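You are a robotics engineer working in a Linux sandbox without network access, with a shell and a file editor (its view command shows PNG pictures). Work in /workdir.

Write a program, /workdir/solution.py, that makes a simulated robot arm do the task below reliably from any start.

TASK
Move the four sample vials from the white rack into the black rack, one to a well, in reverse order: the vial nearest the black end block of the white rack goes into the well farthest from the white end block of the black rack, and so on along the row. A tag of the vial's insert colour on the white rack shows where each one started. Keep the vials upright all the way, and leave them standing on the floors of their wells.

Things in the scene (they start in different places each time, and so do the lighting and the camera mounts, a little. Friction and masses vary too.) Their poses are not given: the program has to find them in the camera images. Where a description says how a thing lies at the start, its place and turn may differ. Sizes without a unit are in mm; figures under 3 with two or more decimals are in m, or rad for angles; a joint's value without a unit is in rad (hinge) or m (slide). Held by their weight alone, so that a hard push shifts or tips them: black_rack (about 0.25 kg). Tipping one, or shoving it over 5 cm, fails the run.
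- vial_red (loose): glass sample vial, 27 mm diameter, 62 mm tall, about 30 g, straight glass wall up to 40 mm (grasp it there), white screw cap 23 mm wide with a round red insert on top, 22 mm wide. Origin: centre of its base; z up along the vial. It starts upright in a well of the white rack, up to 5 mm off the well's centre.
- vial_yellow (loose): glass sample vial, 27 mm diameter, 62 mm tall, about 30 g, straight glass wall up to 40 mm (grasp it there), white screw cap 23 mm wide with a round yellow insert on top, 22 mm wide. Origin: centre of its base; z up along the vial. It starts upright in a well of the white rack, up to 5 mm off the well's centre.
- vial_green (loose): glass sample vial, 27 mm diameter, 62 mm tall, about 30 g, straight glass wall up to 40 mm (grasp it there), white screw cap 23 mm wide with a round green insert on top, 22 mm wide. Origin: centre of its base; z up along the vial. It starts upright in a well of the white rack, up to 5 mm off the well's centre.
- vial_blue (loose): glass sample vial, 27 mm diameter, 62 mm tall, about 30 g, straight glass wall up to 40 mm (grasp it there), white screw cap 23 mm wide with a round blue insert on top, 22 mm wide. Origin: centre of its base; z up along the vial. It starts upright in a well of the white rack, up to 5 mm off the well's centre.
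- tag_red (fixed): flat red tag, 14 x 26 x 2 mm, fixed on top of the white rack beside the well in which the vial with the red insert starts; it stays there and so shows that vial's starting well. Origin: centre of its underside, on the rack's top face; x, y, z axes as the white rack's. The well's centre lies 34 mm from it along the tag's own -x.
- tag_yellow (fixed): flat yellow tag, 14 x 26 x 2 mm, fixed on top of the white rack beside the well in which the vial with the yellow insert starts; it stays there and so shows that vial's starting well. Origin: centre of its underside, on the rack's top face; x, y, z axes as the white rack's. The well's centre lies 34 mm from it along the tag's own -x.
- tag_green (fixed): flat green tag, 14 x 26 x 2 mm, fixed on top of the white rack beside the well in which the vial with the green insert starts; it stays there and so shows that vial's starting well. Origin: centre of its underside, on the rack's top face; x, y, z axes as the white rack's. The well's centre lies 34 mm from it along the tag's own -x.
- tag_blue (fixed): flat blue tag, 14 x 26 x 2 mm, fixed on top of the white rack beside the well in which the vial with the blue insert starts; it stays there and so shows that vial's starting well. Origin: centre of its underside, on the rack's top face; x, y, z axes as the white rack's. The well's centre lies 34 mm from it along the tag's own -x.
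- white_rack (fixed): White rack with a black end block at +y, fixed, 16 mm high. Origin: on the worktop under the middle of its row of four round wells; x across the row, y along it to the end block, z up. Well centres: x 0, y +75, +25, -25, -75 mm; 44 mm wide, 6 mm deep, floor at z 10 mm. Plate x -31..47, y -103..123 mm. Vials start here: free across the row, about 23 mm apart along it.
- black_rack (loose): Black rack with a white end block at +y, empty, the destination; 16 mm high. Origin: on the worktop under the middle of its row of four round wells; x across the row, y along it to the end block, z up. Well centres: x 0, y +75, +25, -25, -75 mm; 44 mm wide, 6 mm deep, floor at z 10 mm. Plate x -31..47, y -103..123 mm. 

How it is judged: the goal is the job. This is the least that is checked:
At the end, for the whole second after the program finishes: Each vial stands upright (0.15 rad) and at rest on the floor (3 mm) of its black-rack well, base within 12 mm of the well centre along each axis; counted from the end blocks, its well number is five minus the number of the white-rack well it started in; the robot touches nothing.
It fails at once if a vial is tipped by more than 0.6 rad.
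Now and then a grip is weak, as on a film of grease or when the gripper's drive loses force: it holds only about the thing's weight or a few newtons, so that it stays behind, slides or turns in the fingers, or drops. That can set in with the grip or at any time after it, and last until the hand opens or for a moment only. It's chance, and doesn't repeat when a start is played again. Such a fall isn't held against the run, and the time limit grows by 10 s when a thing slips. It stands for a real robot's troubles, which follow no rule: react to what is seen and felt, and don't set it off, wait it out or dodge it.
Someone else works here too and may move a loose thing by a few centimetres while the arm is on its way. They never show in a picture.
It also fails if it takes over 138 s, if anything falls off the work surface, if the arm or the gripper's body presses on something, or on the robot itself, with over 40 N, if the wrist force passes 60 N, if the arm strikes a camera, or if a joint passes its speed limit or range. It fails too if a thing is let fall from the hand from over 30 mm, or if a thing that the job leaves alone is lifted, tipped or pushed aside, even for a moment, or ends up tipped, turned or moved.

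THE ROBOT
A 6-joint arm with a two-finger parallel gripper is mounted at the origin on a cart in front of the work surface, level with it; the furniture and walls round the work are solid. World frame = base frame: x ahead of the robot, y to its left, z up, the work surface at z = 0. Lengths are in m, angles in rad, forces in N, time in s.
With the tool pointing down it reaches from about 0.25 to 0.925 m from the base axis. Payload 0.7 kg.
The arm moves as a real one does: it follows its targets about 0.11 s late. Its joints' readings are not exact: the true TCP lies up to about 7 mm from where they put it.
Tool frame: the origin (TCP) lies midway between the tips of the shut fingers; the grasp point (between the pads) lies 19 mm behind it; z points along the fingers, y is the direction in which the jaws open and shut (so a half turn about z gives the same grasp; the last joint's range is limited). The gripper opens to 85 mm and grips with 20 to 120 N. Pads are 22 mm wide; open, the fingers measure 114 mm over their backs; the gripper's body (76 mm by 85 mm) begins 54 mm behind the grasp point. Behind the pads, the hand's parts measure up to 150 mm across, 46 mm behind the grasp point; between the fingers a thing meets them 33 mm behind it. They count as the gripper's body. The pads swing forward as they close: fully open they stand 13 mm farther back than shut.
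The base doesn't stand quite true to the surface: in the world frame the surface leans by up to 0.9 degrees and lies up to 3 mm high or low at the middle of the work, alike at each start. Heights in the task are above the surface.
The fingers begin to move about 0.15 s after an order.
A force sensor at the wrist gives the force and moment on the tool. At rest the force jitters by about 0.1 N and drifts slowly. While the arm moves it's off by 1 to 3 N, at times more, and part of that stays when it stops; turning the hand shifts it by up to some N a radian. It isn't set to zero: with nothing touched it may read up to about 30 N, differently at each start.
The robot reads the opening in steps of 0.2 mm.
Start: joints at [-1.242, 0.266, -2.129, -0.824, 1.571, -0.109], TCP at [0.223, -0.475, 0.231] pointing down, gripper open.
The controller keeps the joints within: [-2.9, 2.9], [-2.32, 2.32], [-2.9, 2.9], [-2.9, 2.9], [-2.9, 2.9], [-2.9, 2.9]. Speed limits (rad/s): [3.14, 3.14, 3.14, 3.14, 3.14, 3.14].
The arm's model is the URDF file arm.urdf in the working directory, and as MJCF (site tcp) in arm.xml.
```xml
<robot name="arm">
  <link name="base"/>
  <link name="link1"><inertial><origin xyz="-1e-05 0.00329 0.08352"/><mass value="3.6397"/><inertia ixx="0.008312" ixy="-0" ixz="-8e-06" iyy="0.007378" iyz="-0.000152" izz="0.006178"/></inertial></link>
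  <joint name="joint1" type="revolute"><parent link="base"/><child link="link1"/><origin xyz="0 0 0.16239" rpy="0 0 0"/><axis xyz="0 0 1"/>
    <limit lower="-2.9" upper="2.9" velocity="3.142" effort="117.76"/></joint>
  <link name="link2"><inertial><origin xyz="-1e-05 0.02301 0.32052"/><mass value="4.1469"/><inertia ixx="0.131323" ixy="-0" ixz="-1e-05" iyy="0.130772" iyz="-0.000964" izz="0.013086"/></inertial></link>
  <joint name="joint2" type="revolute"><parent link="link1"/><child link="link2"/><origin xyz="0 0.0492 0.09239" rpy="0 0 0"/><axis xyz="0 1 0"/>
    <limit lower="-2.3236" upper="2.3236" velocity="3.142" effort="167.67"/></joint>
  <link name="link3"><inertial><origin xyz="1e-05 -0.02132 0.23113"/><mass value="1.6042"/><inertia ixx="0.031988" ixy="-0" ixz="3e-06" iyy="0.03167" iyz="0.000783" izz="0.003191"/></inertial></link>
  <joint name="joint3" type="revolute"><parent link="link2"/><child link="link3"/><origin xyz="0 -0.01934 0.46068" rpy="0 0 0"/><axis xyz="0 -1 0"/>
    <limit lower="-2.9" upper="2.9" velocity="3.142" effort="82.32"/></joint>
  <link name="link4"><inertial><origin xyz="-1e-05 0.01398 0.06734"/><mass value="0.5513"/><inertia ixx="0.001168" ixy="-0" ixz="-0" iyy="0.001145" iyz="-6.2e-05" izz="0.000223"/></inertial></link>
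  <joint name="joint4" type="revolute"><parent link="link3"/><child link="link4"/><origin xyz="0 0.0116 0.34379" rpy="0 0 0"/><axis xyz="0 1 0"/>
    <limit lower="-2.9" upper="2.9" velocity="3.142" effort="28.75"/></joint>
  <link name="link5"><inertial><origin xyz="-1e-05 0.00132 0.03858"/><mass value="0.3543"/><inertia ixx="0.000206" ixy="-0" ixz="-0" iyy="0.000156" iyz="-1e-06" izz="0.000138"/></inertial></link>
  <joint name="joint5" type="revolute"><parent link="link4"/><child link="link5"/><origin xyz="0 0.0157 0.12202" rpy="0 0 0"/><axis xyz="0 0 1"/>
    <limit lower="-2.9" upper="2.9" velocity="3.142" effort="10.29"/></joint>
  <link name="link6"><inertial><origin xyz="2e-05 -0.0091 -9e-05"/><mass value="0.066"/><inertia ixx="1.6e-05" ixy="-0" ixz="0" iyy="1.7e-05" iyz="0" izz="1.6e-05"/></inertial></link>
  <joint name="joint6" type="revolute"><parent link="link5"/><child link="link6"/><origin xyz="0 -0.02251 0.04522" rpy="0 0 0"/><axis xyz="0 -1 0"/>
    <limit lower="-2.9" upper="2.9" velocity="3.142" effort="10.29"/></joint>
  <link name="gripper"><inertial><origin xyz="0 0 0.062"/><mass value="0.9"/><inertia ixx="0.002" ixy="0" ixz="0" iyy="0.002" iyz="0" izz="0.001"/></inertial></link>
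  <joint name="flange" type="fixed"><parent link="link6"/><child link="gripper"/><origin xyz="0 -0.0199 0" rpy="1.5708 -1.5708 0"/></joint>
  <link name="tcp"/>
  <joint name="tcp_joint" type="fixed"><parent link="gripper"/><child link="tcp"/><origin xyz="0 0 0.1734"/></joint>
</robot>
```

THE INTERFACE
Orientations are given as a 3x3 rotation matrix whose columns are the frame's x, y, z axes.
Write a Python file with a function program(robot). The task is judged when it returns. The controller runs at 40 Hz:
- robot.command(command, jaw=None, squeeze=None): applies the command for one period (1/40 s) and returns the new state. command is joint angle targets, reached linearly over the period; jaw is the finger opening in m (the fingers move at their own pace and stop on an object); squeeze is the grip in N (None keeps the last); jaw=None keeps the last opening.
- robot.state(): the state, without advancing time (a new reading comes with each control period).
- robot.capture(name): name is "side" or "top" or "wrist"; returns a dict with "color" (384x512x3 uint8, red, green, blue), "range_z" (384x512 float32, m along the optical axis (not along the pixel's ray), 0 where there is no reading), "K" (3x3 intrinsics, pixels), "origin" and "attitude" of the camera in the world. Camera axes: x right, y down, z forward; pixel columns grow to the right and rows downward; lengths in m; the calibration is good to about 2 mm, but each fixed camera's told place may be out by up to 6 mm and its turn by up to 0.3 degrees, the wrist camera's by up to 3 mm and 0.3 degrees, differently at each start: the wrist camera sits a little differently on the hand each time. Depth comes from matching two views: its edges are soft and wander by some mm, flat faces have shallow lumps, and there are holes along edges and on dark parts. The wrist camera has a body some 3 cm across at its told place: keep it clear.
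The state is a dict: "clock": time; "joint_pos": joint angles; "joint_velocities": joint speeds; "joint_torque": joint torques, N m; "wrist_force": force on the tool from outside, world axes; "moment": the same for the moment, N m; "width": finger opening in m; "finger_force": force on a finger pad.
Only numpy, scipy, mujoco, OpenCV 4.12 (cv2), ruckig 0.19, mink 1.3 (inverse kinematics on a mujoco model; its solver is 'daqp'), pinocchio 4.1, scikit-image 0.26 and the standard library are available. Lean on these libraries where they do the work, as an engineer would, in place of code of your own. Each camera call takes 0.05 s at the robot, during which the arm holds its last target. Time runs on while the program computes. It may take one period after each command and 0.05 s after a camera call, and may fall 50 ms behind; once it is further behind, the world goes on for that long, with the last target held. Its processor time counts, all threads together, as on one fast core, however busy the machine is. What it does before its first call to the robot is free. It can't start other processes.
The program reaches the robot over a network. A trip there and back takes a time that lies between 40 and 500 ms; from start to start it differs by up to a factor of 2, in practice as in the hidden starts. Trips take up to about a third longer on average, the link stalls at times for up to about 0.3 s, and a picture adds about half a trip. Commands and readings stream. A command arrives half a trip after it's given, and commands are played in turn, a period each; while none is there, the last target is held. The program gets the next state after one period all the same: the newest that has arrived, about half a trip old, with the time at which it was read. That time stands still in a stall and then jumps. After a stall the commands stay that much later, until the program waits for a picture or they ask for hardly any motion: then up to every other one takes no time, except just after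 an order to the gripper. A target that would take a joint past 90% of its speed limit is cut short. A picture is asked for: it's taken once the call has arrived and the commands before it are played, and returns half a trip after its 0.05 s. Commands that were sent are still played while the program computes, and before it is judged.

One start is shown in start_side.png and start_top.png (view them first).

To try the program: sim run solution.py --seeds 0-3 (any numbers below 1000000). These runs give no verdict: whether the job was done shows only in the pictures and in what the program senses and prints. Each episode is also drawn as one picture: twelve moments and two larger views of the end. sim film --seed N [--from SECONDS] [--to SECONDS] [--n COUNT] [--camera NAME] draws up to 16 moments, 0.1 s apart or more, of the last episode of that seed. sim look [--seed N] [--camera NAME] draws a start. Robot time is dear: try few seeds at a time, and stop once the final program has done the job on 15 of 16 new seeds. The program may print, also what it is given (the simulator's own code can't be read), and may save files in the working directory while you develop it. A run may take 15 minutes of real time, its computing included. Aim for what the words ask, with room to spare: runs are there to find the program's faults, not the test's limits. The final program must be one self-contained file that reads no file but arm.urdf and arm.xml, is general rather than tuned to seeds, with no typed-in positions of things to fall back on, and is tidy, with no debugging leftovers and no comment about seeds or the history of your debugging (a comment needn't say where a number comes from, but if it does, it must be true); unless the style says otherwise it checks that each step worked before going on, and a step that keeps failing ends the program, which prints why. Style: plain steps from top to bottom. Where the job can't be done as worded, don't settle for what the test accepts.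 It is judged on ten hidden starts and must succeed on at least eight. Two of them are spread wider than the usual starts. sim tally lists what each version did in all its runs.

View /workdir/start_side.png

View /workdir/start_top.png

```bash
cd /workdir; ls -la; cat arm.xml; sim --help; sim run --help; sim film --help; sim look --help; nproc
```

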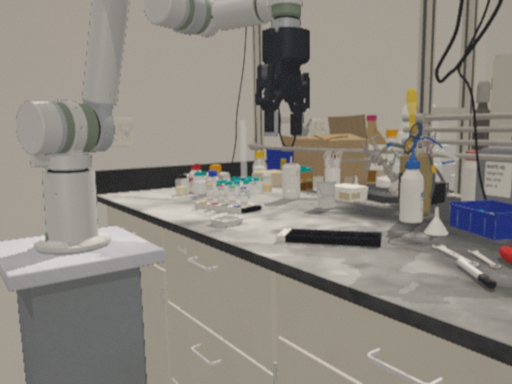

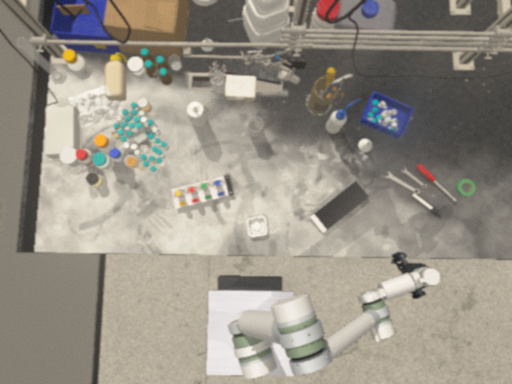

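```text
total 600
drwxr-xr-x  3 agent agent   4096 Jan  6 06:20 .
drwxr-xr-x 23 root  root    4096 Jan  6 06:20 ..
-rw-r--r--  1 agent agent   3029 Jan  1  1970 arm.urdf
-rw-r--r--  1 agent agent   2070 Jan  1  1970 arm.xml
drwxr-xr-x  2 agent agent   4096 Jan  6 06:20 pics
-rw-r--r--  1 agent agent 279670 Jan  1  1970 start_side.png
-rw-r--r--  1 agent agent 308215 Jan  1  1970 start_top.png
<mujoco model="arm">
  <compiler angle="radian" eulerseq="XYZ"/>
  <worldbody>
    <body name="link1" pos="0 0 0.16239" euler="0 0 0">
      <joint name="joint1" axis="0 0 1" range="-2.9 2.9" armature="2.61"/>
      <inertial pos="-1e-05 0.00329 0.08352" mass="3.6397" fullinertia="0.008312 0.007378 0.006178 -0 -8e-06 -0.000152"/>
      <body name="link2" pos="0 0.0492 0.09239" euler="0 0 0">
        <joint name="joint2" axis="0 1 0" range="-2.3236 2.3236" armature="4.22"/>
        <inertial pos="-1e-05 0.02301 0.32052" mass="4.1469" fullinertia="0.131323 0.130772 0.013086 -0 -1e-05 -0.000964"/>
        <body name="link3" pos="0 -0.01934 0.46068" euler="0 0 0">
          <joint name="joint3" axis="0 -1 0" range="-2.9 2.9" armature="0.944"/>
          <inertial pos="1e-05 -0.02132 0.23113" mass="1.6042" fullinertia="0.031988 0.03167 0.003191 -0 3e-06 0.000783"/>
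          <body name="link4" pos="0 0.0116 0.34379" euler="0 0 0">
            <joint name="joint4" axis="0 1 0" range="-2.9 2.9" armature="0.153"/>
            <inertial pos="-1e-05 0.01398 0.06734" mass="0.5513" fullinertia="0.001168 0.001145 0.000223 -0 -0 -6.2e-05"/>
            <body name="link5" pos="0 0.0157 0.12202" euler="0 0 0">
              <joint name="joint5" axis="0 0 1" range="-2.9 2.9" armature="0.0351"/>
              <inertial pos="-1e-05 0.00132 0.03858" mass="0.3543" fullinertia="0.000206 0.000156 0.000138 -0 -0 -1e-06"/>
              <body name="link6" pos="0 -0.02251 0.04522" euler="0 0 0">
                <joint name="joint6" axis="0 -1 0" range="-2.9 2.9" armature="0.0277"/>
                <inertial pos="2e-05 -0.0091 -9e-05" mass="0.066" fullinertia="1.6e-05 1.7e-05 1.6e-05 -0 0 0"/>
                <body name="gripper" pos="0 -0.0199 0" euler="1.5708 -1.5708 0">
                  <inertial pos="0 0 0.062" mass="0.9" diaginertia="0.002 0.002 0.001"/>
                  <site name="tcp" pos="0 0 0.1734"/>
                </body>
              </body>
            </body>
          </body>
        </body>
      </body>
    </body>
  </worldbody>
</mujoco>usage: sim [-h] {run,look,film,tally} ...

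positional arguments:
  {run,look,film,tally}

options:
  -h, --help            show this help message and exit
usage: sim run [-h] [--seeds SEEDS] [--film] program

positional arguments:
  program

options:
  -h, --help     show this help message and exit
  --seeds SEEDS
  --film
usage: sim film [-h] [--seed SEED] [--from START] [--to STOP] [--n N]
                [--camera CAMERA]

options:
  -h, --help       show this help message and exit
  --seed SEED
  --from START
  --to STOP
  --n N
  --camera CAMERA
usage: sim look [-h] [--seed SEED] [--camera CAMERA]

options:
  -h, --help       show this help message and exit
  --seed SEED
  --camera CAMERA
4
```

```bash
cd /workdir; for s in 0 1 2 3 4 5; do sim look --seed $s --camera top; done; sim look --seed 0 --camera wrist; ls pics; sim tally
```

```text
picture: /workdir/pics/look_1.png
picture: /workdir/pics/look_2.png
picture: /workdir/pics/look_3.png
picture: /workdir/pics/look_4.png
picture: /workdir/pics/look_5.png
picture: /workdir/pics/look_6.png
picture: /workdir/pics/look_7.png
look_1.png
look_2.png
look_3.png
look_4.png
look_5.png
look_6.png
look_7.png
no runs yet
```

```bash
cd /workdir; python -c "
import cv2,numpy as np
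im=[cv2.imread(f'pics/look_{i}.png') for i in range(1,8)]
print([i.shape for i in im])
cv2.imwrite('/tmp/m.png',np.vstack([np.hstack(im[0:3]),np.hstack(im[3:6])]))"
```

View /tmp/m.png

View /workdir/pics/look_7.png

```text
[(384, 512, 3), (384, 512, 3), (384, 512, 3), (384, 512, 3), (384, 512, 3), (384, 512, 3), (384, 512, 3)]
```

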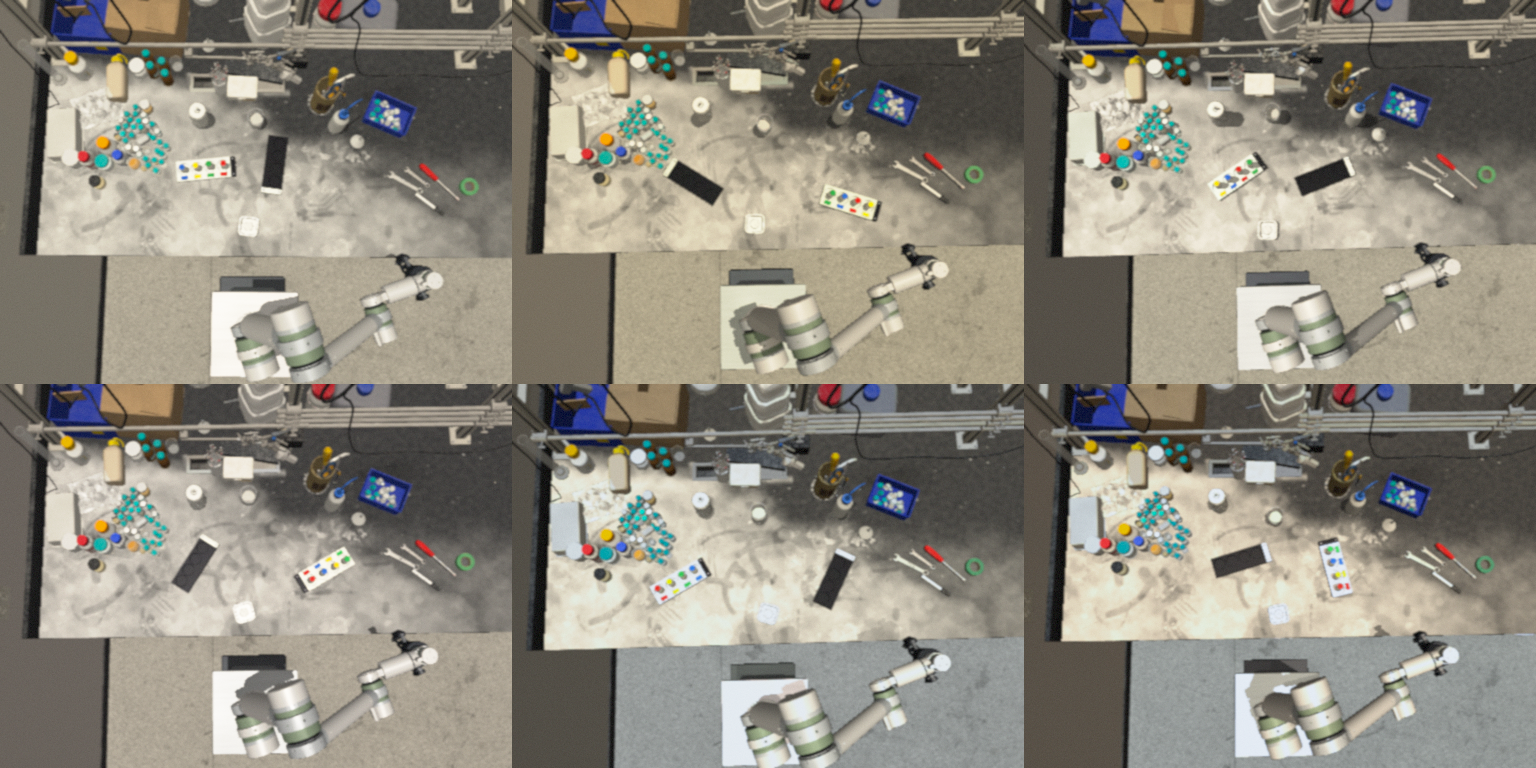

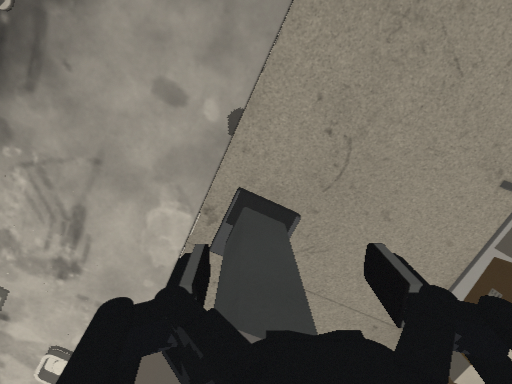

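```bash
cd /workdir; mkdir -p d; cat > probe.py <<'E'
import numpy as np, pickle, time, mujoco, os
def program(robot):
    m=mujoco.MjModel.from_xml_path('arm.xml'); d=mujoco.MjData(m)
    s=robot.state(); print(s)
    out={'s':s}
    for n in ('top','side','wrist'):
        out[n]=robot.capture(n); print(n,robot.state()['clock'],out[n].keys(),out[n]['K'],out[n]['origin'],out[n]['attitude'])
    d.qpos[:]=s['joint_pos']; mujoco.mj_kinematics(m,d)
    R=d.site_xmat[0].reshape(3,3); p=d.site_xpos[0]
    print(R,p); print('cam in tool',R.T@(out['wrist']['origin']-p), R.T@out['wrist']['attitude'])
    pickle.dump(out,open(f'd/start_{time.time():.3f}.pkl','wb'))
E
sim run probe.py --seeds 0-5; ls d pics
```

```text
seed 0: ran (1.84 s, 0.06 s of it while the program computed)
  peaks (forces smoothed over 0.04 s; joint_speed as a share of its limit): {'wrist_N': 0.02, 'joint_speed': 0.0}
  printed:
    {'clock': 0.0, 'joint_pos': array([-1.24210396,  0.26620224, -2.1290616 , -0.8231327 ,  1.57079927,
           -0.10911076]), 'joint_velocities': array([ 2.22337267e-04, -3.72361165e-04, -7.92765434e-04, -1.76399643e-03,
           -7.33477265e-04, -2.12925342e-05]), 'joint_torque': array([ 3.76897370e-02, -1.64657598e+01,  9.22130661e+00, -2.57636514e+00,
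           -8.69323380e-03,  2.15907040e-02]), 'wrist_force': array([  7.07535494,  13.73417838, -23.01338186]), 'moment': array([ 0.42817419, -0.02553574,  0.11707586]), 'finger_force': 0.0, 'width': 0.085409}
    top 0.1833 dict_keys(['color', 'range_z', 'K', 'origin', 'attitude']) [[448.58717807   0.         248.05070715]
     [  0.         448.58717807 186.49829113]
     [  0.           0.           1.        ]] [0.30162247 0.00986799 1.70600382] [[ 0.00259829 -0.98972873  0.14293458]
     [-0.9999513  -0.00121067  0.00979423]
     [-0.00952058 -0.14295307 -0.98968368]]
    side 0.3583 dict_keys(['color', 'range_z', 'K', 'origin', 'attitude']) [[453.4034364    0.         261.59404966]
     [  0.         453.4034364  199.07325523]
     [  0.           0.           1.        ]] [-0.24644742 -1.05058305  0.22445578] [[ 0.80141331 -0.11033665  0.58784566]
     [-0.59707091 -0.08964899  0.79716334]
     [-0.03525656 -0.98984286 -0.1377247 ]]
    wrist 0.5167 dict_keys(['color', 'range_z', 'K', 'origin', 'attitude']) [[266.64451952   0.         250.20992691]
     [  0.         266.64451952 190.52987051]
     [  0.           0.           1.        ]] [ 0.27200616 -0.54013031  0.37292921] [[-9.05332377e-01 -4.04028528e-01 -1.30897810e-01]
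     [-4.24703662e-01  8.61045080e-01  2.79692992e-01]
     [-2.95032360e-04  3.08807901e-01 -9.51124384e-01]]
    [[ 4.23947206e-01 -9.05686804e-01 -4.24772019e-04]
     [-9.05685932e-01 -4.23947391e-01  1.26585701e-03]
     [-1.32655097e-03 -1.51946499e-04 -9.99999109e-01]] [ 0.22246305 -0.47518459  0.23079447]
    cam in tool [ 0.07963554 -0.01735856 -0.14223788] [[ 8.35392309e-04 -9.51532830e-01 -3.07546054e-01]
     [ 9.99999641e-01  8.38568236e-04  1.21825014e-04]
     [ 1.41977852e-04 -3.07546046e-01  9.51533189e-01]]
seed 1: ran (1.84 s, 0.07 s of it while the program computed)
  peaks (forces smoothed over 0.04 s; joint_speed as a share of its limit): {'wrist_N': 0.02, 'joint_speed': 0.0}
  printed:
    {'clock': 0.0, 'joint_pos': array([-1.24209886,  0.26620691, -2.12906871, -0.82313778,  1.57080071,
           -0.10909728]), 'joint_velocities': array([-0.00045036,  0.00010184, -0.00064929, -0.00139962,  0.00113843,
            0.0008275 ]), 'joint_torque': array([  0.0496842 , -16.53829029,   9.24868215,  -2.56815098,
             0.0524279 ,   0.05097387]), 'wrist_force': array([  2.08263934, -12.99669305,  -5.93170807]), 'moment': array([0.03594142, 0.00798036, 0.00464098]), 'finger_force': 0.0, 'width': 0.085409}
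    top 0.1917 dict_keys(['color', 'range_z', 'K', 'origin', 'attitude']) [[448.58717807   0.         248.05070715]
     [  0.         448.58717807 186.49829113]
     [  0.           0.           1.        ]] [ 3.01367607e-01 -7.71306151e-04  1.70140128e+00] [[-0.01918668 -0.99212026  0.1238114 ]
     [-0.99977305  0.02018495  0.00681334]
     [-0.00925878 -0.12365258 -0.99228238]]
    side 0.35 dict_keys(['color', 'range_z', 'K', 'origin', 'attitude']) [[453.4034364    0.         261.59404966]
     [  0.         453.4034364  199.07325523]
     [  0.           0.           1.        ]] [-0.22870653 -1.04585306  0.24759235] [[ 0.80565036 -0.11827747  0.58046356]
     [-0.59197039 -0.12380926  0.79639333]
     [-0.02232862 -0.9852318  -0.16976373]]
    wrist 0.5083 dict_keys(['color', 'range_z', 'K', 'origin', 'attitude']) [[266.64451952   0.         250.20992691]
     [  0.         266.64451952 190.52987051]
     [  0.           0.           1.        ]] [ 0.27200704 -0.54012964  0.3729241 ] [[-9.05332236e-01 -4.04028982e-01 -1.30897385e-01]
     [-4.24703963e-01  8.61044962e-01  2.79692899e-01]
     [-2.95503363e-04  3.08807635e-01 -9.51124470e-01]]
    [[ 4.23939607e-01 -9.05690360e-01 -4.25580627e-04]
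     [-9.05689479e-01 -4.23939792e-01  1.27266822e-03]
     [-1.33306391e-03 -1.54090570e-04 -9.99999100e-01]] [ 0.22246501 -0.47518113  0.23079003]
    cam in tool [ 0.07963653 -0.01735738 -0.14223769] [[ 8.44112793e-04 -9.51534911e-01 -3.07539592e-01]
     [ 9.99999634e-01  8.46347128e-04  1.26109436e-04]
     [ 1.40287719e-04 -3.07539586e-01  9.51535277e-01]]
seed 2: ran (1.91 s, 0.12 s of it while the program computed)
  peaks (forces smoothed over 0.04 s; joint_speed as a share of its limit): {'wrist_N': 0.02, 'joint_speed': 0.0}
  printed:
    {'clock': 0.0, 'joint_pos': array([-1.242092  ,  0.26620709, -2.12906543, -0.82313318,  1.57079516,
           -0.10909318]), 'joint_velocities': array([-0.00057167, -0.00050551,  0.0008    , -0.00100816,  0.00066707,
           -0.00073658]), 'joint_torque': array([ 3.78884379e-02, -1.65870461e+01,  9.21914507e+00, -2.57746778e+00,
           -3.67436838e-03, -4.03765238e-02]), 'wrist_force': array([ -0.52779596,  -5.0318891 , -19.72378107]), 'moment': array([ 0.14269819, -0.2876137 ,  0.07049208]), 'finger_force': 0.0, 'width': 0.085409}
    top 0.325 dict_keys(['color', 'range_z', 'K', 'origin', 'attitude']) [[448.58717807   0.         248.05070715]
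     [  0.         448.58717807 186.49829113]
     [  0.           0.           1.        ]] [ 0.28783714 -0.00862188  1.73027674] [[-0.0292468  -0.98967407  0.14032056]
     [-0.99940948  0.03148551  0.01376036]
     [-0.01803634 -0.13983526 -0.9900105 ]]
    side 0.45 dict_keys(['color', 'range_z', 'K', 'origin', 'attitude']) [[453.4034364    0.         261.59404966]
     [  0.         453.4034364  199.07325523]
     [  0.           0.           1.        ]] [-0.2236614  -1.05084972  0.24258804] [[ 0.81196978 -0.10540248  0.57410399]
     [-0.58283745 -0.09297208  0.80725256]
     [-0.03171078 -0.99007399 -0.13692303]]
    wrist 0.5833 dict_keys(['color', 'range_z', 'K', 'origin', 'attitude']) [[266.64451952   0.         250.20992691]
     [  0.         266.64451952 190.52987051]
     [  0.           0.           1.        ]] [ 0.27201367 -0.54013287  0.37291594] [[-9.05332192e-01 -4.04028976e-01 -1.30897702e-01]
     [-4.24704055e-01  8.61044886e-01  2.79692992e-01]
     [-2.95276448e-04  3.08807854e-01 -9.51124399e-01]]
    [[ 4.23942117e-01 -9.05689183e-01 -4.31321815e-04]
     [-9.05688301e-01 -4.23942310e-01  1.27228950e-03]
     [-1.33515441e-03 -1.48733982e-04 -9.99999098e-01]] [ 0.22246731 -0.4751805   0.23079048]
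    cam in tool [ 0.07964163 -0.01735868 -0.14222934] [[ 8.41442968e-04 -9.51535486e-01 -3.07537821e-01]
     [ 9.99999635e-01  8.45385052e-04  1.20404003e-04]
     [ 1.45419195e-04 -3.07537810e-01  9.51535850e-01]]
seed 3: ran (1.78 s, 0.13 s of it while the program computed)
  peaks (forces smoothed over 0.04 s; joint_speed as a share of its limit): {'wrist_N': 0.02, 'joint_speed': 0.0}
  printed:
    {'clock': 0.0, 'joint_pos': array([-1.24209694,  0.26620617, -2.12907052, -0.82313376,  1.57080757,
           -0.10909996]), 'joint_velocities': array([-0.00073187,  0.0004164 ,  0.00028786, -0.00081452, -0.00011453,
           -0.00050814]), 'joint_torque': array([-8.40532686e-03, -1.66689607e+01,  9.20668416e+00, -2.51541388e+00,
            2.24264682e-02, -8.46584418e-03]), 'wrist_force': array([ 6.45326966, -0.07693771,  0.50305955]), 'moment': array([-0.01002809, -0.08299737,  0.05506854]), 'finger_force': 0.0, 'width': 0.085409}
    top 0.2333 dict_keys(['color', 'range_z', 'K', 'origin', 'attitude']) [[448.58717807   0.         248.05070715]
     [  0.         448.58717807 186.49829113]
     [  0.           0.           1.        ]] [ 0.30305229 -0.00898999  1.7250849 ] [[-0.01245962 -0.99151553  0.12938975]
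     [-0.99982099  0.01419629  0.01250834]
     [-0.01423906 -0.12921074 -0.99151492]]
    side 0.3417 dict_keys(['color', 'range_z', 'K', 'origin', 'attitude']) [[453.4034364    0.         261.59404966]
     [  0.         453.4034364  199.07325523]
     [  0.           0.           1.        ]] [-0.24673095 -1.05326989  0.23941484] [[ 0.80929409 -0.07754035  0.58226332]
     [-0.58710434 -0.13841758  0.79758953]
     [ 0.01875011 -0.98733382 -0.1575448 ]]
    wrist 0.4583 dict_keys(['color', 'range_z', 'K', 'origin', 'attitude']) [[266.64451952   0.         250.20992691]
     [  0.         266.64451952 190.52987051]
     [  0.           0.           1.        ]] [ 0.27200882 -0.54013159  0.3729261 ] [[-9.05332339e-01 -4.04028627e-01 -1.30897766e-01]
     [-4.24703743e-01  8.61045037e-01  2.79693002e-01]
     [-2.95108186e-04  3.08807891e-01 -9.51124387e-01]]
    [[ 4.23943775e-01 -9.05688412e-01 -4.20731832e-04]
     [-9.05687522e-01 -4.23943953e-01  1.27970028e-03]
     [-1.33737643e-03 -1.61469399e-04 -9.99999093e-01]] [ 0.22246678 -0.47517862  0.23078902]
    cam in tool [ 0.07964005 -0.01735619 -0.14224092] [[ 8.39266151e-04 -9.51536159e-01 -3.07535744e-01]
     [ 9.99999639e-01  8.39345969e-04  1.32010050e-04]
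     [ 1.32516551e-04 -3.07535743e-01  9.51536520e-01]]
seed 4: ran (1.67 s)
  peaks (forces smoothed over 0.04 s; joint_speed as a share of its limit): {'wrist_N': 0.02, 'joint_speed': 0.0}
  printed:
    {'clock': 0.0, 'joint_pos': array([-1.24209766,  0.26620713, -2.12906687, -0.82312967,  1.57080177,
           -0.10910031]), 'joint_velocities': array([-3.70424814e-04,  1.60715264e-04, -9.52954018e-05, -1.79335210e-03,
           -3.71343587e-04,  2.10104096e-04]), 'joint_torque': array([  0.02824234, -16.62996173,   9.20643641,  -2.5555334 ,
            -0.05314001,  -0.0308015 ]), 'wrist_force': array([-16.00290842,  -1.29206636,  -4.86730178]), 'moment': array([-0.06661013,  0.43447699,  0.11397944]), 'finger_force': 0.0, 'width': 0.085409}
    top 0.1 dict_keys(['color', 'range_z', 'K', 'origin', 'attitude']) [[448.58717807   0.         248.05070715]
     [  0.         448.58717807 186.49829113]
     [  0.           0.           1.        ]] [ 0.30353427 -0.00252597  1.69796408] [[-0.03269591 -0.98904453  0.14395099]
     [-0.99942605  0.03363083  0.00406556]
     [-0.00886221 -0.14373544 -0.98957647]]
    side 0.2167 dict_keys(['color', 'range_z', 'K', 'origin', 'attitude']) [[453.4034364    0.         261.59404966]
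     [  0.         453.4034364  199.07325523]
     [  0.           0.           1.        ]] [-0.23968525 -1.04458952  0.2482439 ] [[ 0.800206   -0.08120769  0.59420171]
     [-0.5996558  -0.1234182   0.7906838 ]
     [ 0.0091257  -0.98902642 -0.14745665]]
    wrist 0.3417 dict_keys(['color', 'range_z', 'K', 'origin', 'attitude']) [[266.64451952   0.         250.20992691]
     [  0.         266.64451952 190.52987051]
     [  0.           0.           1.        ]] [ 0.2720049  -0.54012802  0.37292409] [[-9.05332216e-01 -4.04028883e-01 -1.30897822e-01]
     [-4.24704004e-01  8.61044936e-01  2.79692916e-01]
     [-2.95109418e-04  3.08807837e-01 -9.51124404e-01]]
    [[ 4.23943440e-01 -9.05688565e-01 -4.26668481e-04]
     [-9.05687676e-01 -4.23943626e-01  1.27914727e-03]
     [-1.33939243e-03 -1.55857707e-04 -9.99999091e-01]] [ 0.22246551 -0.47517994  0.2307893 ]
    cam in tool [ 0.07963419 -0.01735509 -0.14223888] [[ 8.39923111e-04 -9.51536796e-01 -3.07533772e-01]
     [ 9.99999638e-01  8.41696738e-04  1.26871885e-04]
     [ 1.38126906e-04 -3.07533767e-01  9.51537158e-01]]
seed 5: ran (1.95 s)
  peaks (forces smoothed over 0.04 s; joint_speed as a share of its limit): {'wrist_N': 0.02, 'joint_speed': 0.0}
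  printed:
    {'clock': 0.0, 'joint_pos': array([-1.24209656,  0.26620172, -2.12906819, -0.82314153,  1.57080274,
           -0.10910672]), 'joint_velocities': array([ 2.24387347e-07,  9.57008177e-04, -2.92857063e-04, -2.22737179e-03,
            3.77450358e-04, -3.65874510e-05]), 'joint_torque': array([  0.03371343, -16.7313359 ,   9.15103577,  -2.53003992,
            -0.06798529,   0.02521701]), 'wrist_force': array([  3.19913071, -16.17462528,  -3.14227662]), 'moment': array([-1.11029257, -0.1358036 , -0.43794627]), 'finger_force': 0.0, 'width': 0.085409}
    top 0.1083 dict_keys(['color', 'range_z', 'K', 'origin', 'attitude']) [[448.58717807   0.         248.05070715]
     [  0.         448.58717807 186.49829113]
     [  0.           0.           1.        ]] [ 0.27815938 -0.00268125  1.72814683] [[-0.01975002 -0.98868578  0.14869558]
     [-0.99974593  0.02114516  0.00780736]
     [-0.01086322 -0.1485036  -0.9888522 ]]
    side 0.4583 dict_keys(['color', 'range_z', 'K', 'origin', 'attitude']) [[453.4034364    0.         261.59404966]
     [  0.         453.4034364  199.07325523]
     [  0.           0.           1.        ]] [-0.21784799 -1.05588656  0.23328373] [[ 0.82252923 -0.10893233  0.55819299]
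     [-0.56774727 -0.09981244  0.81712944]
     [-0.03329721 -0.98902539 -0.14394468]]
    wrist 0.6167 dict_keys(['color', 'range_z', 'K', 'origin', 'attitude']) [[266.64451952   0.         250.20992691]
     [  0.         266.64451952 190.52987051]
     [  0.           0.           1.        ]] [ 0.27201359 -0.54013342  0.37291943] [[-9.05332163e-01 -4.04029048e-01 -1.30897683e-01]
     [-4.24704118e-01  8.61044910e-01  2.79692824e-01]
     [-2.95241248e-04  3.08807694e-01 -9.51124451e-01]]
    [[ 4.23950245e-01 -9.05685383e-01 -4.20606574e-04]
     [-9.05684514e-01 -4.23950426e-01  1.26436982e-03]
     [-1.32343760e-03 -1.55093036e-04 -9.99999112e-01]] [ 0.2224669  -0.47518159  0.23079357]
    cam in tool [ 0.0796431 -0.0173594 -0.1422287] [[ 8.32540821e-04 -9.51531942e-01 -3.07548810e-01]
     [ 9.99999644e-01  8.34953089e-04  1.23739675e-04]
     [ 1.39046576e-04 -3.07548803e-01  9.51532298e-01]]
6 run
d:
start_1799216610.515.pkl
start_1799216611.081.pkl
start_1799216611.155.pkl
start_1799216611.969.pkl
start_1799216618.034.pkl
start_1799216619.623.pkl

pics:
look_1.png
look_2.png
look_3.png
look_4.png
look_5.png
look_6.png
look_7.png
```

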